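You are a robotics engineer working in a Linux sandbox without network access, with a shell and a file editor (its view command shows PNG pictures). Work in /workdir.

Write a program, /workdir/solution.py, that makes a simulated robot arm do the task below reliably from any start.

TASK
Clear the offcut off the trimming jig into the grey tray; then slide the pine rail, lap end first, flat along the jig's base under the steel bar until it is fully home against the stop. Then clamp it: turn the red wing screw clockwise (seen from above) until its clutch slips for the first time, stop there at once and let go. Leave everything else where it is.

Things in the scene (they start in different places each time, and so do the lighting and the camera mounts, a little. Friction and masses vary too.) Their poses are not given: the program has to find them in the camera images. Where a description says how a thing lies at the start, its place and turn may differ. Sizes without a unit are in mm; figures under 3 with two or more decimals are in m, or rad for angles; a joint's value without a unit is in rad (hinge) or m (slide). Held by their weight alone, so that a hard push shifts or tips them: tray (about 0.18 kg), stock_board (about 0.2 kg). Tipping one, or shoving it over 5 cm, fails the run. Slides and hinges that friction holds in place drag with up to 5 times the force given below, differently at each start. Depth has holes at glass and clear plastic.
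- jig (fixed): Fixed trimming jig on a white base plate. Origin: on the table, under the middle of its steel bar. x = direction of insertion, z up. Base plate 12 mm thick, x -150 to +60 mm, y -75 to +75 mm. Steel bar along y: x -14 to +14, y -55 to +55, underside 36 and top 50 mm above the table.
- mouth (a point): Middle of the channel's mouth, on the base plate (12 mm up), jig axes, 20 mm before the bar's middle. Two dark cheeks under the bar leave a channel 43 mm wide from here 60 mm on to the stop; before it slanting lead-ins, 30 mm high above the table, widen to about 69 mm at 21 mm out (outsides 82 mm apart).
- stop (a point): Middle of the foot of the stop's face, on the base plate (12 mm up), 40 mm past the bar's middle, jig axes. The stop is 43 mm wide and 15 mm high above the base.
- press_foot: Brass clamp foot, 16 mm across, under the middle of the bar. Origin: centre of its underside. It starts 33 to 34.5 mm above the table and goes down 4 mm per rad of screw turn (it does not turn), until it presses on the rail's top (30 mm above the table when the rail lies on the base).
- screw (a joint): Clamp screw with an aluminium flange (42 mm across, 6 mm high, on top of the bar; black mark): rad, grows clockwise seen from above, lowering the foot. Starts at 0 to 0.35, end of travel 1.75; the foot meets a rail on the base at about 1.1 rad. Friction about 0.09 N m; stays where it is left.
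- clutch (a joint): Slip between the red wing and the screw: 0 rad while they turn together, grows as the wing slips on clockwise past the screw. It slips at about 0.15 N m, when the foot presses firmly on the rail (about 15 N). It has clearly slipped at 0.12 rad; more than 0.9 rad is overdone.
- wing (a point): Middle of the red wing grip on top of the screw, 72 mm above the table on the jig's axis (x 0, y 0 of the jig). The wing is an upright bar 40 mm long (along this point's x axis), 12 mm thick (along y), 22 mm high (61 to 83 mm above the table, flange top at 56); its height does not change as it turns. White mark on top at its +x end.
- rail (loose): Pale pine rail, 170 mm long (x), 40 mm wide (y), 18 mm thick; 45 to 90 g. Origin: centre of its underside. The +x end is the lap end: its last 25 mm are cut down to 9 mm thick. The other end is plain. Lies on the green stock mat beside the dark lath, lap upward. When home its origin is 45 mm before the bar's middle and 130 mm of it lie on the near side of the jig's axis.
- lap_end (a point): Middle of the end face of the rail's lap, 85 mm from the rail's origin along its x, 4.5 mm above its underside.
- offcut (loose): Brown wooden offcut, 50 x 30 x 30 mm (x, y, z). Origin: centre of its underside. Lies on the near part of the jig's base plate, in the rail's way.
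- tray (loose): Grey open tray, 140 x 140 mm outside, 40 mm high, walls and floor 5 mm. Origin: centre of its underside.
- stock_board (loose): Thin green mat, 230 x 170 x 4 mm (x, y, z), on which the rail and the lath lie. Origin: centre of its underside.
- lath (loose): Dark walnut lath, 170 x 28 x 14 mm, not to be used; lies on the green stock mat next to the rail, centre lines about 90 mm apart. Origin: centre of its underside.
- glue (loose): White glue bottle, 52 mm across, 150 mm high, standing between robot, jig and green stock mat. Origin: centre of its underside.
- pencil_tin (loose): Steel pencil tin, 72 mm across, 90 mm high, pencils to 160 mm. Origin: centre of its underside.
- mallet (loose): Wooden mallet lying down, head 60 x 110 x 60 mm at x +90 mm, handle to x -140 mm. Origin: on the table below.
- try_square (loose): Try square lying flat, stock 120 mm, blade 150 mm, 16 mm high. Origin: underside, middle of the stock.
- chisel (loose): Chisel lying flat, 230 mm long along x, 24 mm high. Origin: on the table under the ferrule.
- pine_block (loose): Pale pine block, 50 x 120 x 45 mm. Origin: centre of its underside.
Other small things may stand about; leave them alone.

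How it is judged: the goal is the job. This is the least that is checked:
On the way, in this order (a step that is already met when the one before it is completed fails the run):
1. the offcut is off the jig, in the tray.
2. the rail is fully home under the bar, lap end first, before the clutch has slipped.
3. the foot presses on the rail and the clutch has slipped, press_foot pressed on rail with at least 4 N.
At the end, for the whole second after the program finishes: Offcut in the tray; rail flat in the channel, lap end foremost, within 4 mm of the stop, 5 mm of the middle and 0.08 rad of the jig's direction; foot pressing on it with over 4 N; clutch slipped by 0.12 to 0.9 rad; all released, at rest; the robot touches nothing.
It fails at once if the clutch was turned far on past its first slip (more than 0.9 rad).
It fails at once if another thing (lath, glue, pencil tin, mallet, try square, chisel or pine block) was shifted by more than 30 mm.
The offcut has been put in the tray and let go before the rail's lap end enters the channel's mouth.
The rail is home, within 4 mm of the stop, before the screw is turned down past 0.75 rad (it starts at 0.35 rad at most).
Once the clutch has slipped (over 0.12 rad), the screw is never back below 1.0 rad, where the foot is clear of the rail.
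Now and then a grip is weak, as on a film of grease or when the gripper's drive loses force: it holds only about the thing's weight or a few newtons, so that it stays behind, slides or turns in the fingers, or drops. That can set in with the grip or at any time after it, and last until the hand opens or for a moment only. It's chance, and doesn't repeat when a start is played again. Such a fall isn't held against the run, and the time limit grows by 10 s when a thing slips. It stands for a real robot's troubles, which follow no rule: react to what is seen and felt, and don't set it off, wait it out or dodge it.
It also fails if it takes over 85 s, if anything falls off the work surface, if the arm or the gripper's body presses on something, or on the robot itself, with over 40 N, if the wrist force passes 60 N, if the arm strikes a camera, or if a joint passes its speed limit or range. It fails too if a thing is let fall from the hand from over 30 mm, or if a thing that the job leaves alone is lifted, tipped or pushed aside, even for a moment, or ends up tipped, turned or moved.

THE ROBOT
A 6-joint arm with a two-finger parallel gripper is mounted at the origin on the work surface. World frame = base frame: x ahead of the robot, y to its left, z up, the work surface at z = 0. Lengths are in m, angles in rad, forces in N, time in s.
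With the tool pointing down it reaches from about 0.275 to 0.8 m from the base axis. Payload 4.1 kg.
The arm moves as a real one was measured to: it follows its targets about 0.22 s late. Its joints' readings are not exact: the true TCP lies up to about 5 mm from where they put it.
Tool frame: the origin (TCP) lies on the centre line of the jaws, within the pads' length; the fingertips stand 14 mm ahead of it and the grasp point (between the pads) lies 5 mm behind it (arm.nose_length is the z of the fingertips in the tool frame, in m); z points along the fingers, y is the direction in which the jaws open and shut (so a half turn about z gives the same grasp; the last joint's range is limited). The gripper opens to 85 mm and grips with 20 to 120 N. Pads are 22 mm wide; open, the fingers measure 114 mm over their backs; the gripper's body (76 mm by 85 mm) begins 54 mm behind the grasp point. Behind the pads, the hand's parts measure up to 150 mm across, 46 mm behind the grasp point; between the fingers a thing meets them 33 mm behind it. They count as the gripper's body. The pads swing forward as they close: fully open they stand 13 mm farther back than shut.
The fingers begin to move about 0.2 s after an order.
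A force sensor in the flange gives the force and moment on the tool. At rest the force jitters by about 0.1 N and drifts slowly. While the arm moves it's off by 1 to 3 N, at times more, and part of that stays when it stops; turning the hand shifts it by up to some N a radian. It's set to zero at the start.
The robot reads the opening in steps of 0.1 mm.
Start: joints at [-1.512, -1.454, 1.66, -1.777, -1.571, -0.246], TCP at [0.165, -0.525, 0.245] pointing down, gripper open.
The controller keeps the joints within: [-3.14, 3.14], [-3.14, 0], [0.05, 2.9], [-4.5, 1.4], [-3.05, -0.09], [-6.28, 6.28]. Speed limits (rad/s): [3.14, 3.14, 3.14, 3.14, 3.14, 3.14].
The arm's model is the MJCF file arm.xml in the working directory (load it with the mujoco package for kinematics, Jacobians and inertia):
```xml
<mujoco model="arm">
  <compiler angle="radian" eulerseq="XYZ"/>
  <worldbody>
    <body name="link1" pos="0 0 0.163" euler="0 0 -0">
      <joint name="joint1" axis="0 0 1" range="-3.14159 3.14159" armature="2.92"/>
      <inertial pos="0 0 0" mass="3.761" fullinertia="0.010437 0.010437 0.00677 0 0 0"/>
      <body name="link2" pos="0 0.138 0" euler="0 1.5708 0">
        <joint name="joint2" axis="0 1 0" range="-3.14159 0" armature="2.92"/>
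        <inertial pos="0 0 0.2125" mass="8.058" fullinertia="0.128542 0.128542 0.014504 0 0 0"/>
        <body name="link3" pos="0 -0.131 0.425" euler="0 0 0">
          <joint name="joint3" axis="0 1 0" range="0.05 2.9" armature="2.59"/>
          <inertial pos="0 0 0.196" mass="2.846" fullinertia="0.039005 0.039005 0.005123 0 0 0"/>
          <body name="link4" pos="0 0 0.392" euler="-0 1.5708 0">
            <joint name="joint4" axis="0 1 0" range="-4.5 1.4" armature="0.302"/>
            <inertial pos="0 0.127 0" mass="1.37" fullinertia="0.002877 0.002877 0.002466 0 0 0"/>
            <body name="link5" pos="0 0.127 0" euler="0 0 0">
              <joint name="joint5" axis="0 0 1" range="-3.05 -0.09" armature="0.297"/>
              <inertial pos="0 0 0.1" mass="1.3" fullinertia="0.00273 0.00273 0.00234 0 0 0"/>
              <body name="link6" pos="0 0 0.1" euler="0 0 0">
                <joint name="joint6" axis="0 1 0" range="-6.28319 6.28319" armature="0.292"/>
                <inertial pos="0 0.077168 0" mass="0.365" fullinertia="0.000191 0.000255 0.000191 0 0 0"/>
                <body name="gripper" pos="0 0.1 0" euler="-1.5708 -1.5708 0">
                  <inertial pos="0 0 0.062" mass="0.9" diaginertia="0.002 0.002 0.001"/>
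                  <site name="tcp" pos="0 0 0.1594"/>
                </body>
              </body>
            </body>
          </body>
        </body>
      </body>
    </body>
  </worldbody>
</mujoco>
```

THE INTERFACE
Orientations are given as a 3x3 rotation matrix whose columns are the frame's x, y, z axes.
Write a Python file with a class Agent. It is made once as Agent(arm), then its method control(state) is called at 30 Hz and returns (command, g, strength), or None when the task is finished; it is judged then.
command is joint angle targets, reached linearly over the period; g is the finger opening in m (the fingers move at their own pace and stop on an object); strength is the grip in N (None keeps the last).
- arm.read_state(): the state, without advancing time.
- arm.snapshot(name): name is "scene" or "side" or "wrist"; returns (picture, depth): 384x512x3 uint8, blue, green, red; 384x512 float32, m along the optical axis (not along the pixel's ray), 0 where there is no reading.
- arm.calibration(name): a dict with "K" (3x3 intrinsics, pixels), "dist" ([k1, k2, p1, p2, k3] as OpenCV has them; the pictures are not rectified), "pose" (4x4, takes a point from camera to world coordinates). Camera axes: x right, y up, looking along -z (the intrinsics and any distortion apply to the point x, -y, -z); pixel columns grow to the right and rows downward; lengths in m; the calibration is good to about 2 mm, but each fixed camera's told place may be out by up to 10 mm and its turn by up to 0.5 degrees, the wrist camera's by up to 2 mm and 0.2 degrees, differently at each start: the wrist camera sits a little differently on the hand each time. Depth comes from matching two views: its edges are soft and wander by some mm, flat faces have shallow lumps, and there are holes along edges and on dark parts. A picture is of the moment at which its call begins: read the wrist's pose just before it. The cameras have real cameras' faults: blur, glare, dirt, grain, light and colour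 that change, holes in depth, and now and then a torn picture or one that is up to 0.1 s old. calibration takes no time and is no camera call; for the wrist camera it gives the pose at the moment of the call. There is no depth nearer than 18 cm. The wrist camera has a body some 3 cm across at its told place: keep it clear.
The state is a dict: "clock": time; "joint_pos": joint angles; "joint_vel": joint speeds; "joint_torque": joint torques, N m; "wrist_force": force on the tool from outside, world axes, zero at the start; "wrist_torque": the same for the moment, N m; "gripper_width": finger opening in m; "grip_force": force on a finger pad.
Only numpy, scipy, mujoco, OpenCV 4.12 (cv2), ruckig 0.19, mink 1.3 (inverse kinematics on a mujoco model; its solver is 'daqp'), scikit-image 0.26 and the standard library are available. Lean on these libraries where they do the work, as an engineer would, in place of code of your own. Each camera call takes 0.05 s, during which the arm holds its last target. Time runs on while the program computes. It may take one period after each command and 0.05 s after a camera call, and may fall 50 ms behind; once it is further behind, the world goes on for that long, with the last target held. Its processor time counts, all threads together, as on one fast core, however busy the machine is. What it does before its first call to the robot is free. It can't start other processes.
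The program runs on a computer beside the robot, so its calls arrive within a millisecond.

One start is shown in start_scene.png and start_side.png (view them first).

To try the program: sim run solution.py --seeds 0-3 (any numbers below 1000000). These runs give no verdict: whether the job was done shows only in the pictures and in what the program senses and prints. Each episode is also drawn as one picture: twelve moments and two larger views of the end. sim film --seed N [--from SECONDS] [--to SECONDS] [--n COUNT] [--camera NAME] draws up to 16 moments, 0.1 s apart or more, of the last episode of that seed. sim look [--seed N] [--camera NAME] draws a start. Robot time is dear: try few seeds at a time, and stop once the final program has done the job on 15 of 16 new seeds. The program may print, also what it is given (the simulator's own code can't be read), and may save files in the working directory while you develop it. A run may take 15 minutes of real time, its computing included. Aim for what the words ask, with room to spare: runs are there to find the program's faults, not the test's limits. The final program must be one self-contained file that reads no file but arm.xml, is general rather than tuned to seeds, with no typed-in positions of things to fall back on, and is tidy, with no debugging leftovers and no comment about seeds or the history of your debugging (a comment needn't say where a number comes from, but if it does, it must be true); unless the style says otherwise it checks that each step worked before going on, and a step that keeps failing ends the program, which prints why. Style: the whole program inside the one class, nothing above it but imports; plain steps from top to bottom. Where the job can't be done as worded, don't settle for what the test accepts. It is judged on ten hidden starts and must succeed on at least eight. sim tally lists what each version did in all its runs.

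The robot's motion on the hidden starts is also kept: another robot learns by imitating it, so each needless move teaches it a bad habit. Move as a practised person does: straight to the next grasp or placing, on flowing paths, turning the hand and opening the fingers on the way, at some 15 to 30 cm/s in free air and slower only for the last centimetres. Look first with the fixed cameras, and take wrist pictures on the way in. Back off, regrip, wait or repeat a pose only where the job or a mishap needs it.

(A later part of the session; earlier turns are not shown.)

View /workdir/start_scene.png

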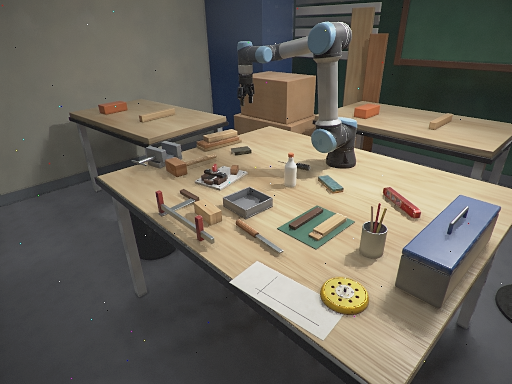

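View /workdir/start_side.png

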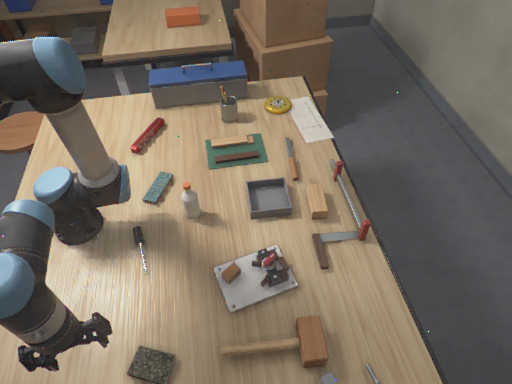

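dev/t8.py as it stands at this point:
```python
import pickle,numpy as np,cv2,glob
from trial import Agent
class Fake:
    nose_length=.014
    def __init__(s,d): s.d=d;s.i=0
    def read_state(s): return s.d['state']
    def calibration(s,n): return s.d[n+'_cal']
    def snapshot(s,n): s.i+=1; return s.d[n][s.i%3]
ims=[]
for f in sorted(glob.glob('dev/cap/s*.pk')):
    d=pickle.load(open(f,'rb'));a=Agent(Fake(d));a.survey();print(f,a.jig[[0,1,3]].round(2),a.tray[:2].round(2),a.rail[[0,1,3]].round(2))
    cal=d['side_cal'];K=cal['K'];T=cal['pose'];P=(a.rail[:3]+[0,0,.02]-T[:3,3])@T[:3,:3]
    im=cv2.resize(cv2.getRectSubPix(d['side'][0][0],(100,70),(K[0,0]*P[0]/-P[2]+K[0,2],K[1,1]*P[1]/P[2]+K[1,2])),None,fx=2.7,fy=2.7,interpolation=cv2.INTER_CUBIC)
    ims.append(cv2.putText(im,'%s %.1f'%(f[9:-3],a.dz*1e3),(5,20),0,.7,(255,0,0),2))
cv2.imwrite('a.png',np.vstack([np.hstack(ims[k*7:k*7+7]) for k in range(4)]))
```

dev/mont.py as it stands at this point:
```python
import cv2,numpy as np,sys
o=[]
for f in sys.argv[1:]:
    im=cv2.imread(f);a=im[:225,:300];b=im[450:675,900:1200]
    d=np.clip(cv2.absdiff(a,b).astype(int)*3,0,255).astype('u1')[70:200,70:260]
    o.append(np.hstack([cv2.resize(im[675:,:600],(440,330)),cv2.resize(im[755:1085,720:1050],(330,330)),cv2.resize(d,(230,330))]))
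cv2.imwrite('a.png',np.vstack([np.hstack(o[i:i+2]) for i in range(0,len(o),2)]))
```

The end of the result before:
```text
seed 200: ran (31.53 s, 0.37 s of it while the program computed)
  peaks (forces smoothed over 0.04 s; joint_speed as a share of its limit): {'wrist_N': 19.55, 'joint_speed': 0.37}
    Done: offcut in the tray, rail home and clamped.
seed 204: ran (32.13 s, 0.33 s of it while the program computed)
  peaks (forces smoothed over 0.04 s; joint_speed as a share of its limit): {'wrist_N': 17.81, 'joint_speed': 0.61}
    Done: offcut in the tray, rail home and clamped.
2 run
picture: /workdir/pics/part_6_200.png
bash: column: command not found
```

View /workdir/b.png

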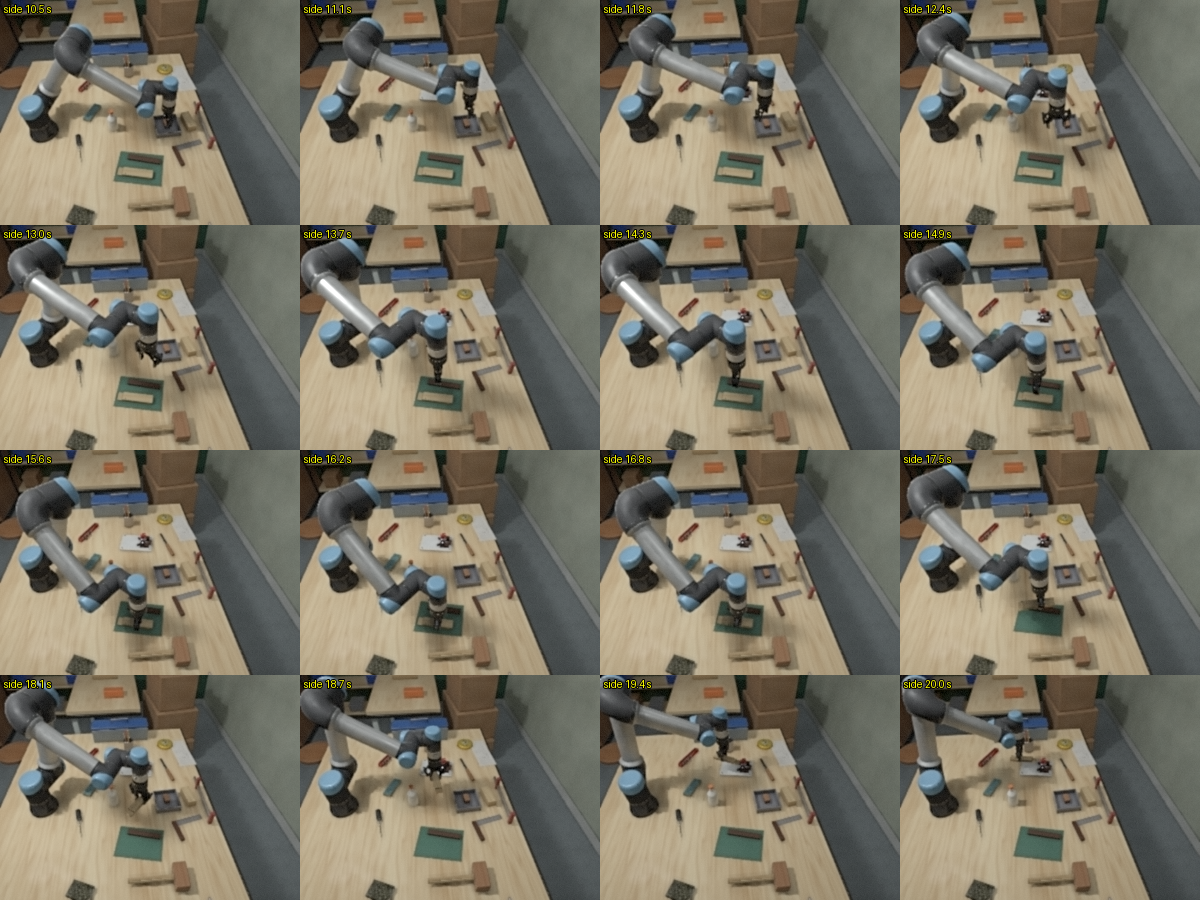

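```bash
cd /workdir; python dev/t8.py | awk '{print $3,$4,$5,$(NF)}' | paste - - - ; sim run solution.py --seeds 400-407 | tee dev/out.txt | grep -v 'drawn\|printed'; python dev/mont.py $(grep -o '/workdir/pics/[^ ]*png' dev/out.txt)
```

View /workdir/a.png

```text
0.44/0.19 0.68/0.29 dev/cap/s0.pk ]	0.40/0.20 0.61/0.31 dev/cap/s1.pk -0.23]	0.53/0.22 0.68/0.20 dev/cap/s10.pk -0.58]
0.48/0.23 0.66/0.35 dev/cap/s11.pk ]	0.37/0.17 0.64/0.44 dev/cap/s2.pk -0.35]	0.44/0.18 0.67/0.27 dev/cap/s200.pk 2.91]
0.50/0.19 0.75/0.26 dev/cap/s204.pk -0.17]	0.42/0.22 0.64/0.32 dev/cap/s3.pk ]	0.41/0.20 0.58/0.24 dev/cap/s300.pk -0.52]
0.49/0.24 0.66/0.36 dev/cap/s301.pk 0.23]	0.41/0.20 0.66/0.34 dev/cap/s302.pk ]	0.46/0.23 0.67/0.25 dev/cap/s303.pk -0.24]
0.46/0.17 0.65/0.24 dev/cap/s304.pk 2.91]	0.42/0.24 0.70/0.22 dev/cap/s305.pk ]	0.31/0.23 0.69/0.27 dev/cap/s306.pk ]
0.42/0.21 0.62/0.31 dev/cap/s307.pk -0.35]	0.52/0.23 0.61/0.27 dev/cap/s308.pk 0.12]	0.43/0.18 0.58/0.24 dev/cap/s309.pk ]
0.53/0.23 0.63/0.22 dev/cap/s310.pk ]	0.43/0.20 0.67/0.26 dev/cap/s311.pk -0.42]	0.45/0.22 0.66/0.24 dev/cap/s312.pk 0.12]
0.40/0.20 0.65/0.34 dev/cap/s313.pk 0.05]	0.51/0.25 0.68/0.22 dev/cap/s4.pk ]	0.40/0.21 0.57/0.19 dev/cap/s5.pk ]
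0.51/0.23 0.75/0.23 dev/cap/s6.pk -0.35]	0.42/0.22 0.63/0.25 dev/cap/s7.pk ]	0.45/0.20 0.64/0.37 dev/cap/s8.pk ]
0.38/0.19 0.57/0.28 dev/cap/s9.pk 0.23]		
seed 400: ran (37.09 s, 0.34 s of it while the program computed)
  peaks (forces smoothed over 0.04 s; joint_speed as a share of its limit): {'wrist_N': 31.14, 'joint_speed': 0.37}
    The rail has tipped in the fingers; setting it down.
    The rail is not home yet; taking it again.
    Done: offcut in the tray, rail home and clamped.
seed 401: ran (28.16 s, 0.39 s of it while the program computed)
  peaks (forces smoothed over 0.04 s; joint_speed as a share of its limit): {'wrist_N': 18.72, 'joint_speed': 0.25}
    Done: offcut in the tray, rail home and clamped.
seed 402: ran (28.44 s, 0.34 s of it while the program computed)
  peaks (forces smoothed over 0.04 s; joint_speed as a share of its limit): {'wrist_N': 19.31, 'joint_speed': 0.22}
    Done: offcut in the tray, rail home and clamped.
seed 403: ran (32.96 s, 0.38 s of it while the program computed)
  peaks (forces smoothed over 0.04 s; joint_speed as a share of its limit): {'wrist_N': 34.98, 'joint_speed': 0.34}
    The load has slipped out of the fingers.
    The rail is not home yet; taking it again.
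    Done: offcut in the tray, rail home and clamped.
seed 404: ran (29.69 s, 0.39 s of it while the program computed)
  peaks (forces smoothed over 0.04 s; joint_speed as a share of its limit): {'wrist_N': 19.9, 'joint_speed': 0.36}
    Done: offcut in the tray, rail home and clamped.
seed 405: ran (28.89 s, 0.36 s of it while the program computed)
  peaks (forces smoothed over 0.04 s; joint_speed as a share of its limit): {'wrist_N': 20.05, 'joint_speed': 0.37}
    Done: offcut in the tray, rail home and clamped.
seed 406: ran (30.54 s, 0.41 s of it while the program computed)
  peaks (forces smoothed over 0.04 s; joint_speed as a share of its limit): {'wrist_N': 20.4, 'joint_speed': 0.43}
    Done: offcut in the tray, rail home and clamped.
seed 407: ran (27.86 s, 0.36 s of it while the program computed)
  peaks (forces smoothed over 0.04 s; joint_speed as a share of its limit): {'wrist_N': 17.21, 'joint_speed': 0.24}
    Done: offcut in the tray, rail home and clamped.
8 run
```

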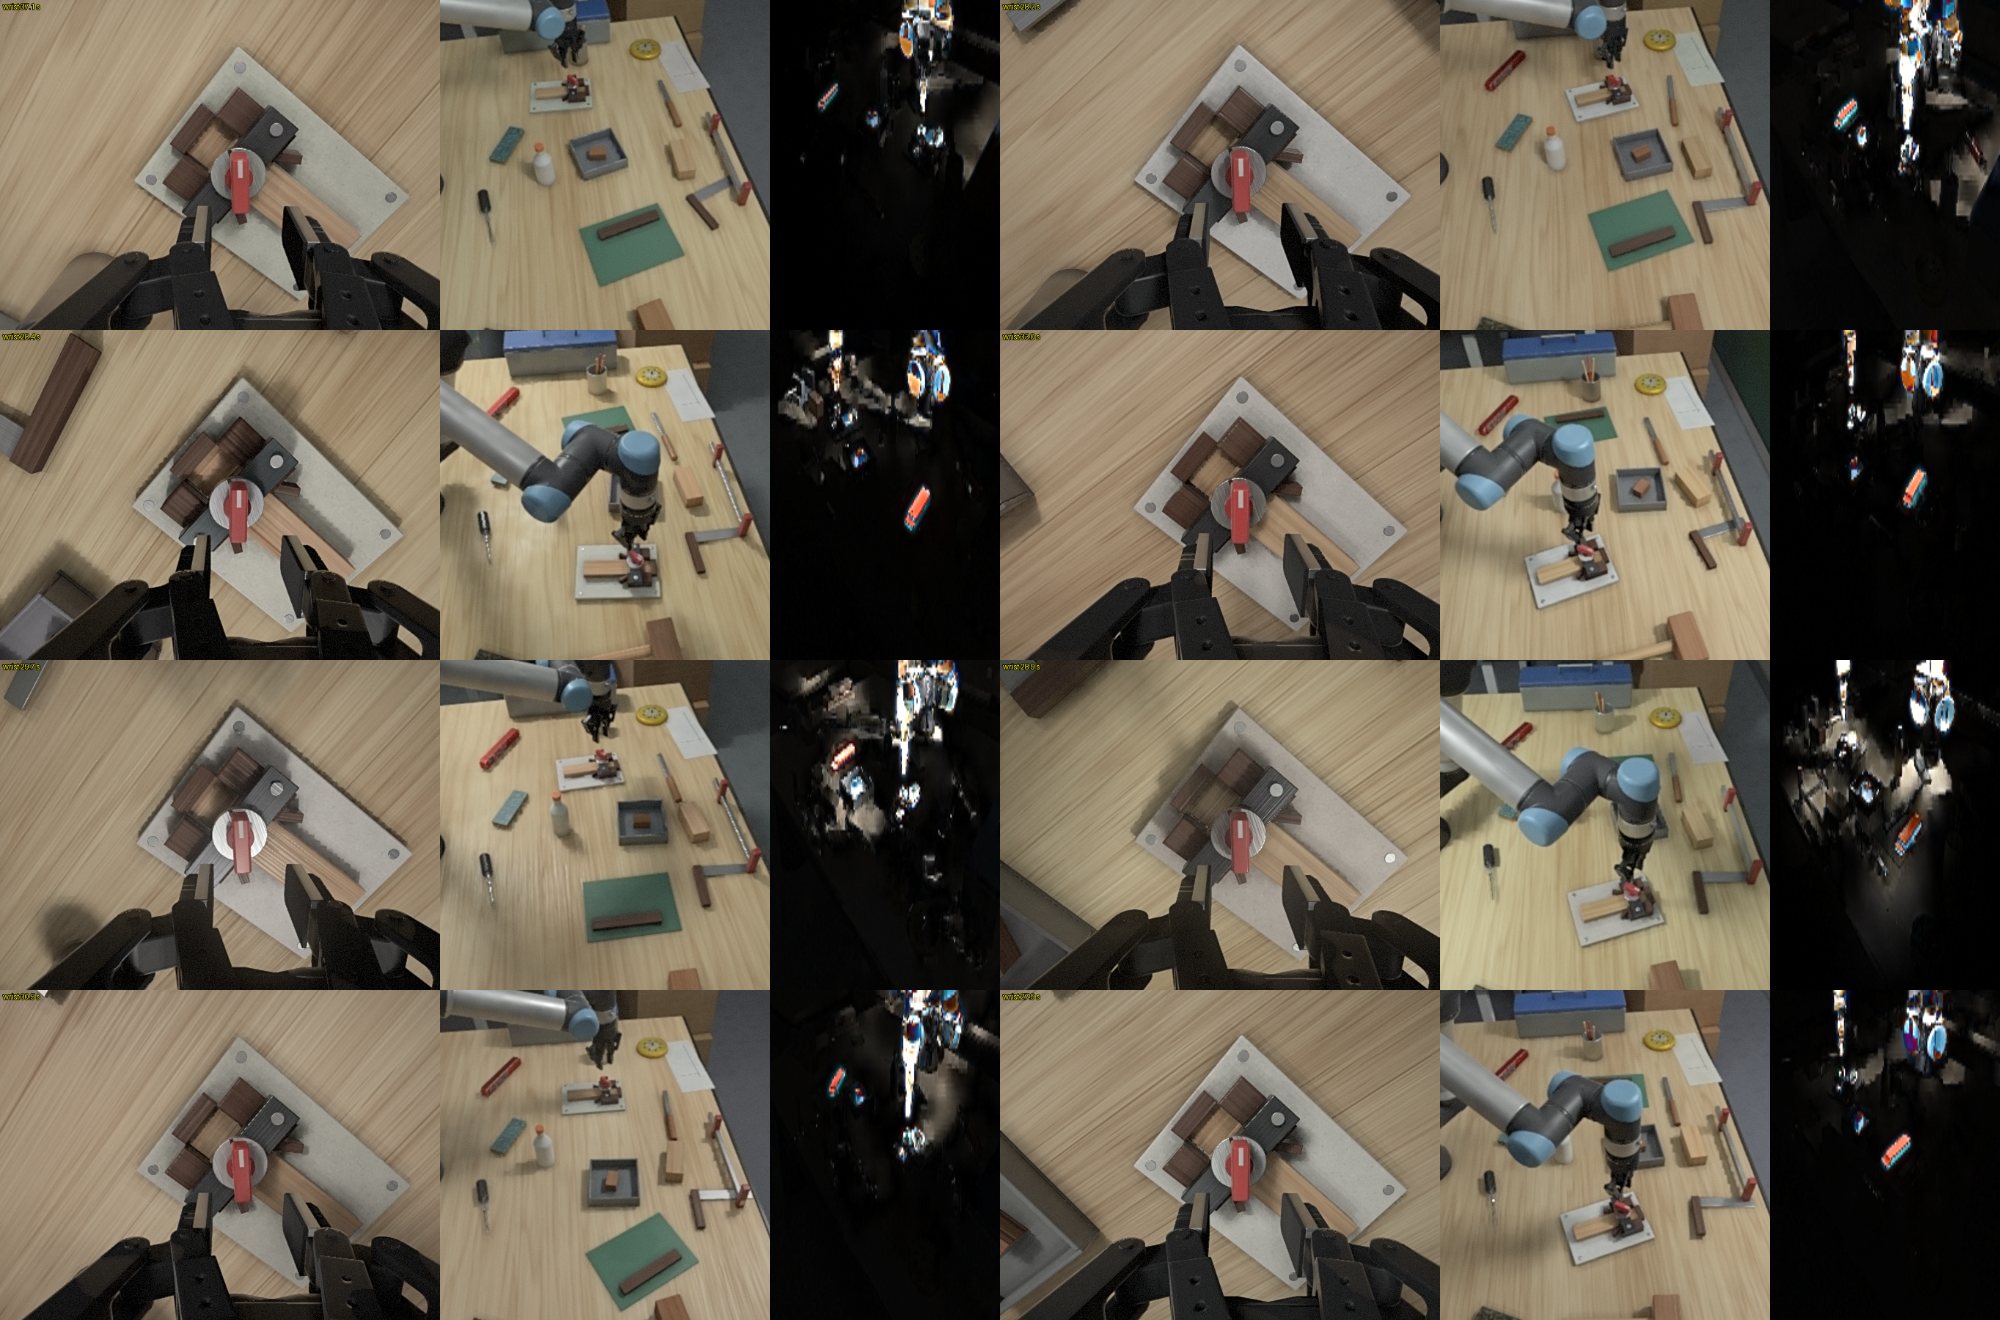

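```bash
cd /workdir; sim film --seed 400 --from 13.6 --to 21.1 --n 16 --camera wrist; cp $(ls -t pics/part*400.png|head -1) b.png; sim film --seed 403 --from 12 --to 18 --n 16 --camera wrist; cp $(ls -t pics/part*403.png|head -1) c.png; sim run solution.py --seeds 408-415 | tee dev/out.txt | grep -v 'drawn\|printed'; python dev/mont.py $(grep -o '/workdir/pics/[^ ]*png' dev/out.txt); sim tally | tail -1
```

View /workdir/b.png

View /workdir/c.png

View /workdir/a.png

```text
picture: /workdir/pics/part_7_400.png
picture: /workdir/pics/part_8_403.png
seed 408: ran (29.32 s, 0.42 s of it while the program computed)
  peaks (forces smoothed over 0.04 s; joint_speed as a share of its limit): {'wrist_N': 18.55, 'joint_speed': 0.46}
    Done: offcut in the tray, rail home and clamped.
seed 409: ran (29.91 s, 0.47 s of it while the program computed)
  peaks (forces smoothed over 0.04 s; joint_speed as a share of its limit): {'wrist_N': 21.03, 'joint_speed': 0.3}
    Done: offcut in the tray, rail home and clamped.
seed 410: ran (34.97 s, 0.48 s of it while the program computed)
  peaks (forces smoothed over 0.04 s; joint_speed as a share of its limit): {'wrist_N': 18.99, 'joint_speed': 0.33}
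    The load has slipped out of the fingers.
    The rail is not home yet; taking it again.
    Done: offcut in the tray, rail home and clamped.
seed 411: ran (27.07 s, 0.33 s of it while the program computed)
  peaks (forces smoothed over 0.04 s; joint_speed as a share of its limit): {'wrist_N': 20.88, 'joint_speed': 0.38}
    Done: offcut in the tray, rail home and clamped.
seed 412: ran (29.96 s, 0.42 s of it while the program computed)
  peaks (forces smoothed over 0.04 s; joint_speed as a share of its limit): {'wrist_N': 26.84, 'joint_speed': 0.34}
    Done: offcut in the tray, rail home and clamped.
seed 413: ran (33.36 s, 0.34 s of it while the program computed)
  peaks (forces smoothed over 0.04 s; joint_speed as a share of its limit): {'wrist_N': 21.89, 'joint_speed': 0.28}
    The load has slipped out of the fingers.
    The offcut is not in the tray yet; looking again.
    Done: offcut in the tray, rail home and clamped.
seed 414: ran (28.61 s, 0.38 s of it while the program computed)
  peaks (forces smoothed over 0.04 s; joint_speed as a share of its limit): {'wrist_N': 19.01, 'joint_speed': 0.27}
    Done: offcut in the tray, rail home and clamped.
seed 415: ran (29.27 s, 0.33 s of it while the program computed)
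  peaks (forces smoothed over 0.04 s; joint_speed as a share of its limit): {'wrist_N': 26.53, 'joint_speed': 0.35}
    Done: offcut in the tray, rail home and clamped.
8 run
version 13, solution.py as it stands: 18 runs, on seeds 200,204,400-415; peak wrist force 35 N, highest fall 1 mm, largest shift of a thing to be left alone 0 mm
```

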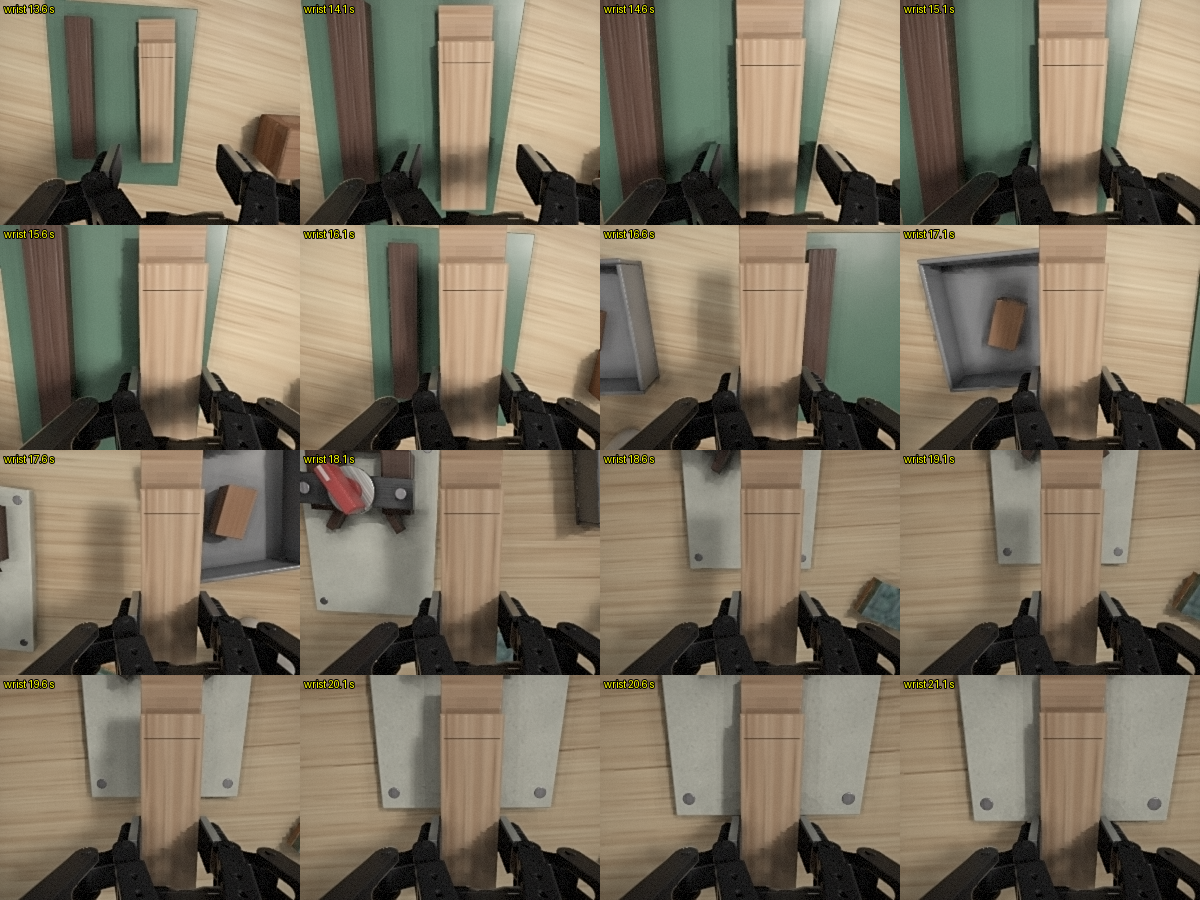

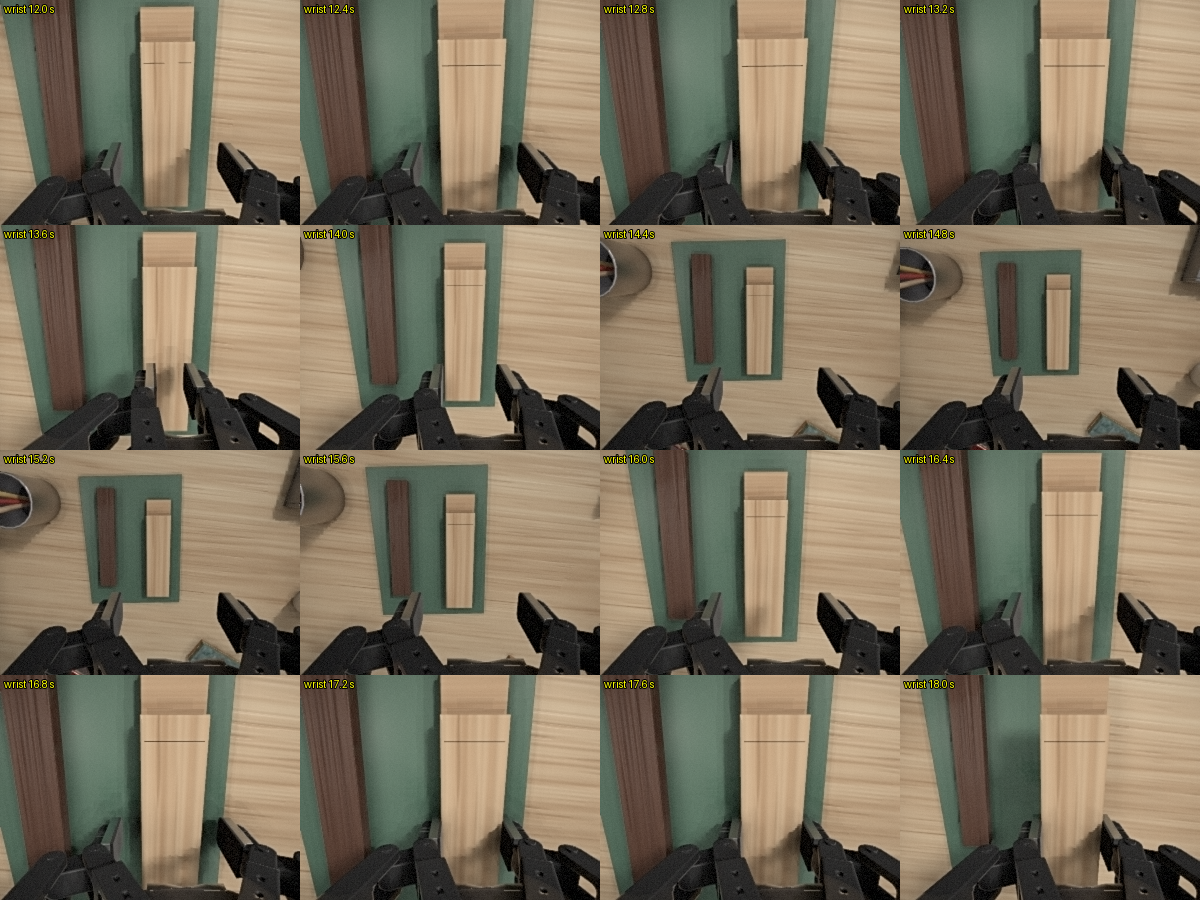

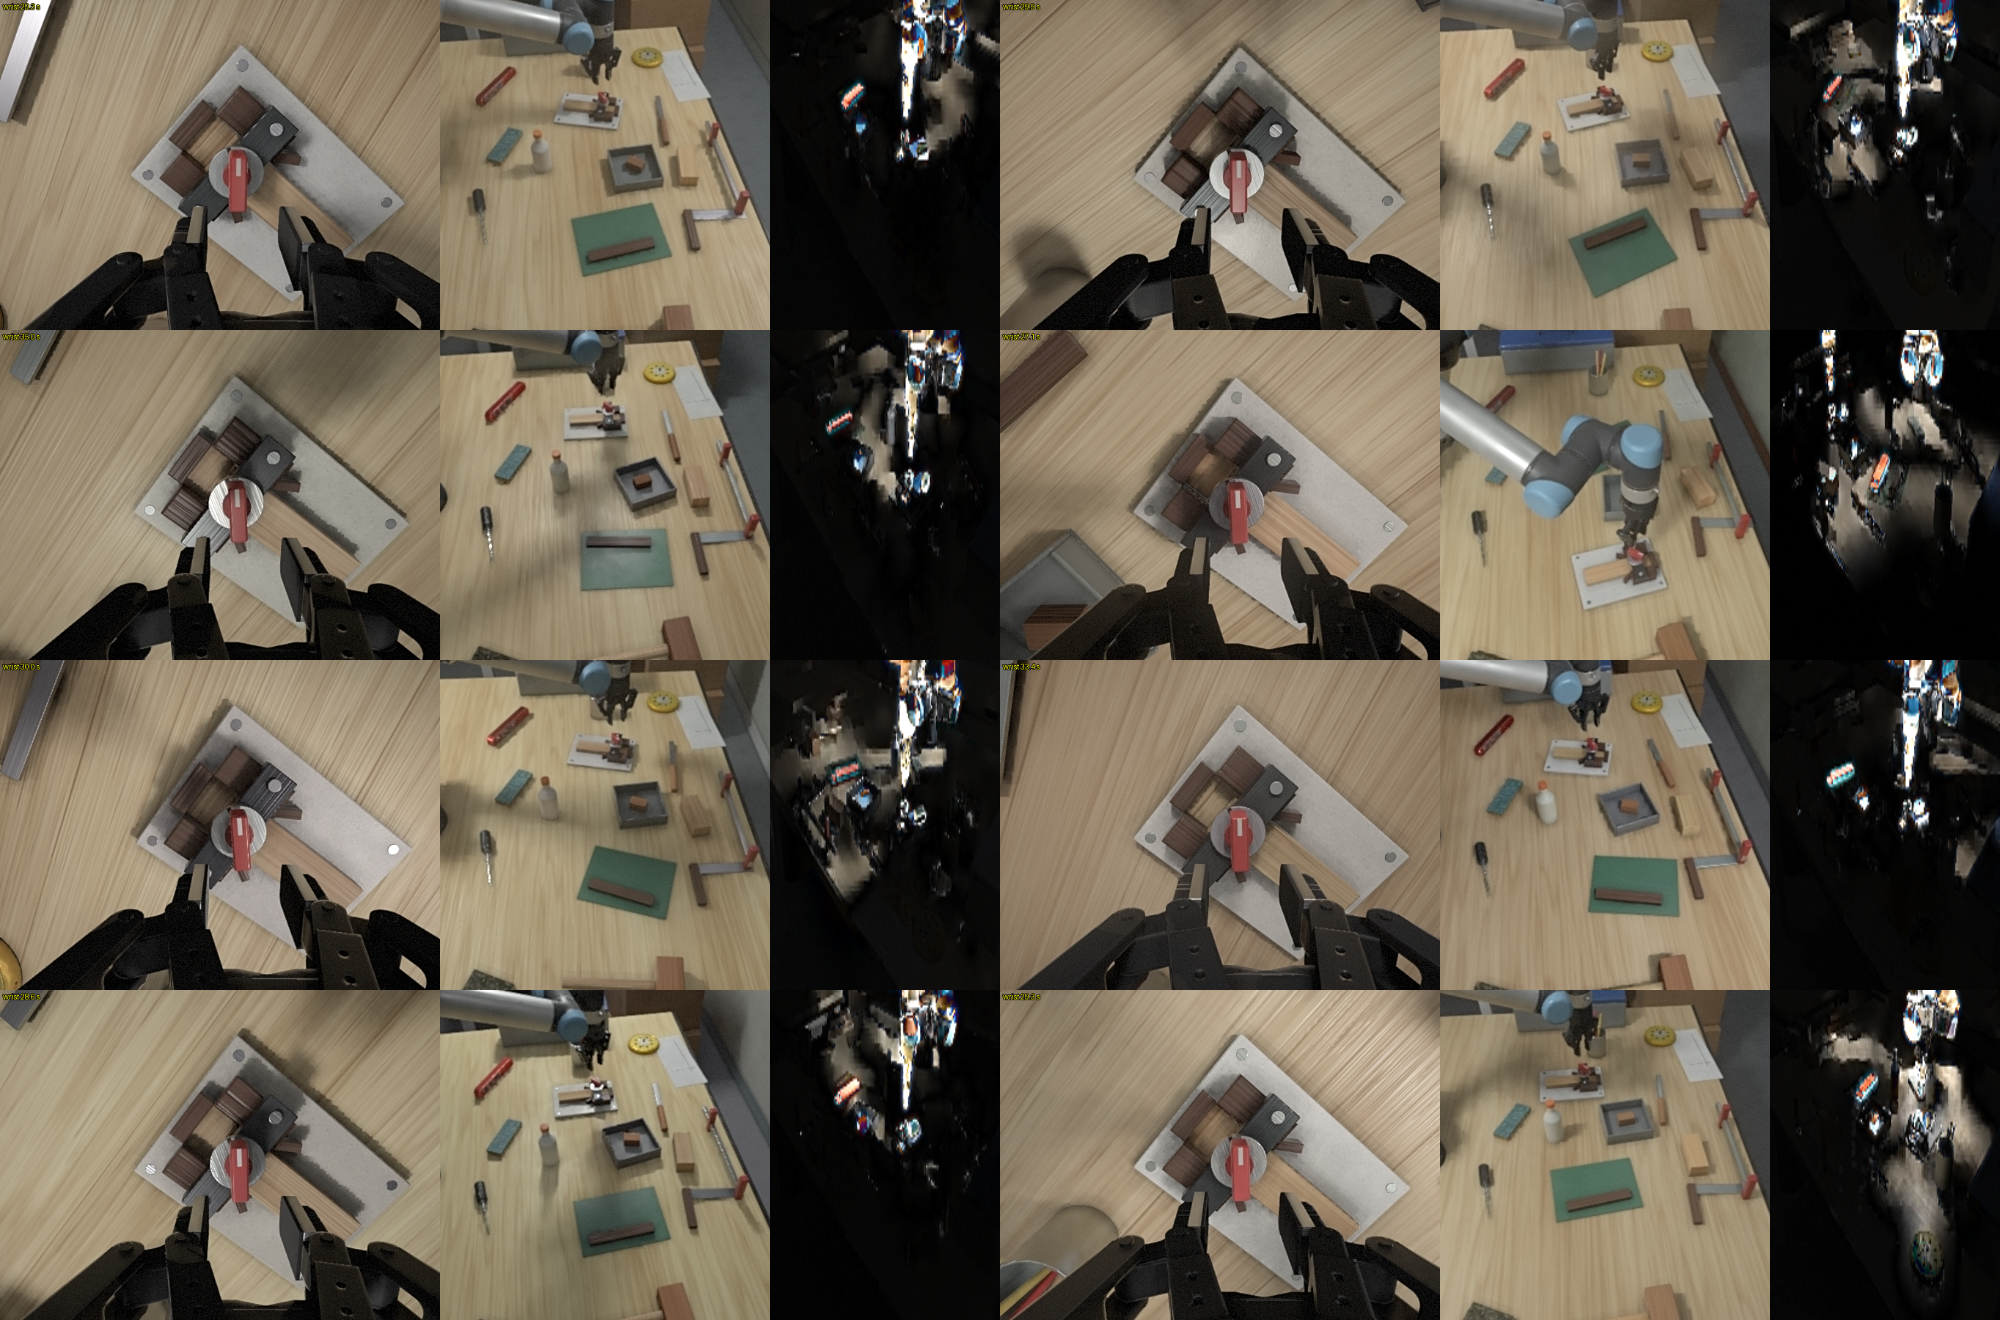

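```bash
cd /workdir; rm -f a.png b.png c.png; grep -nc '#D\|seed\|dbg' solution.py; grep -n '^[^ ]' solution.py; sim tally | tail -1
```

```text
0
1:import cv2
2:import mink
3:import mujoco
4:import numpy as np
5:import ruckig
6:from scipy.ndimage import map_coordinates
7:from scipy.optimize import least_squares
8:from scipy.spatial import cKDTree
9:from scipy.spatial.transform import Rotation
12:class Agent:
version 13, solution.py as it stands: 18 runs, on seeds 200,204,400-415; peak wrist force 35 N, highest fall 1 mm, largest shift of a thing to be left alone 0 mm
```

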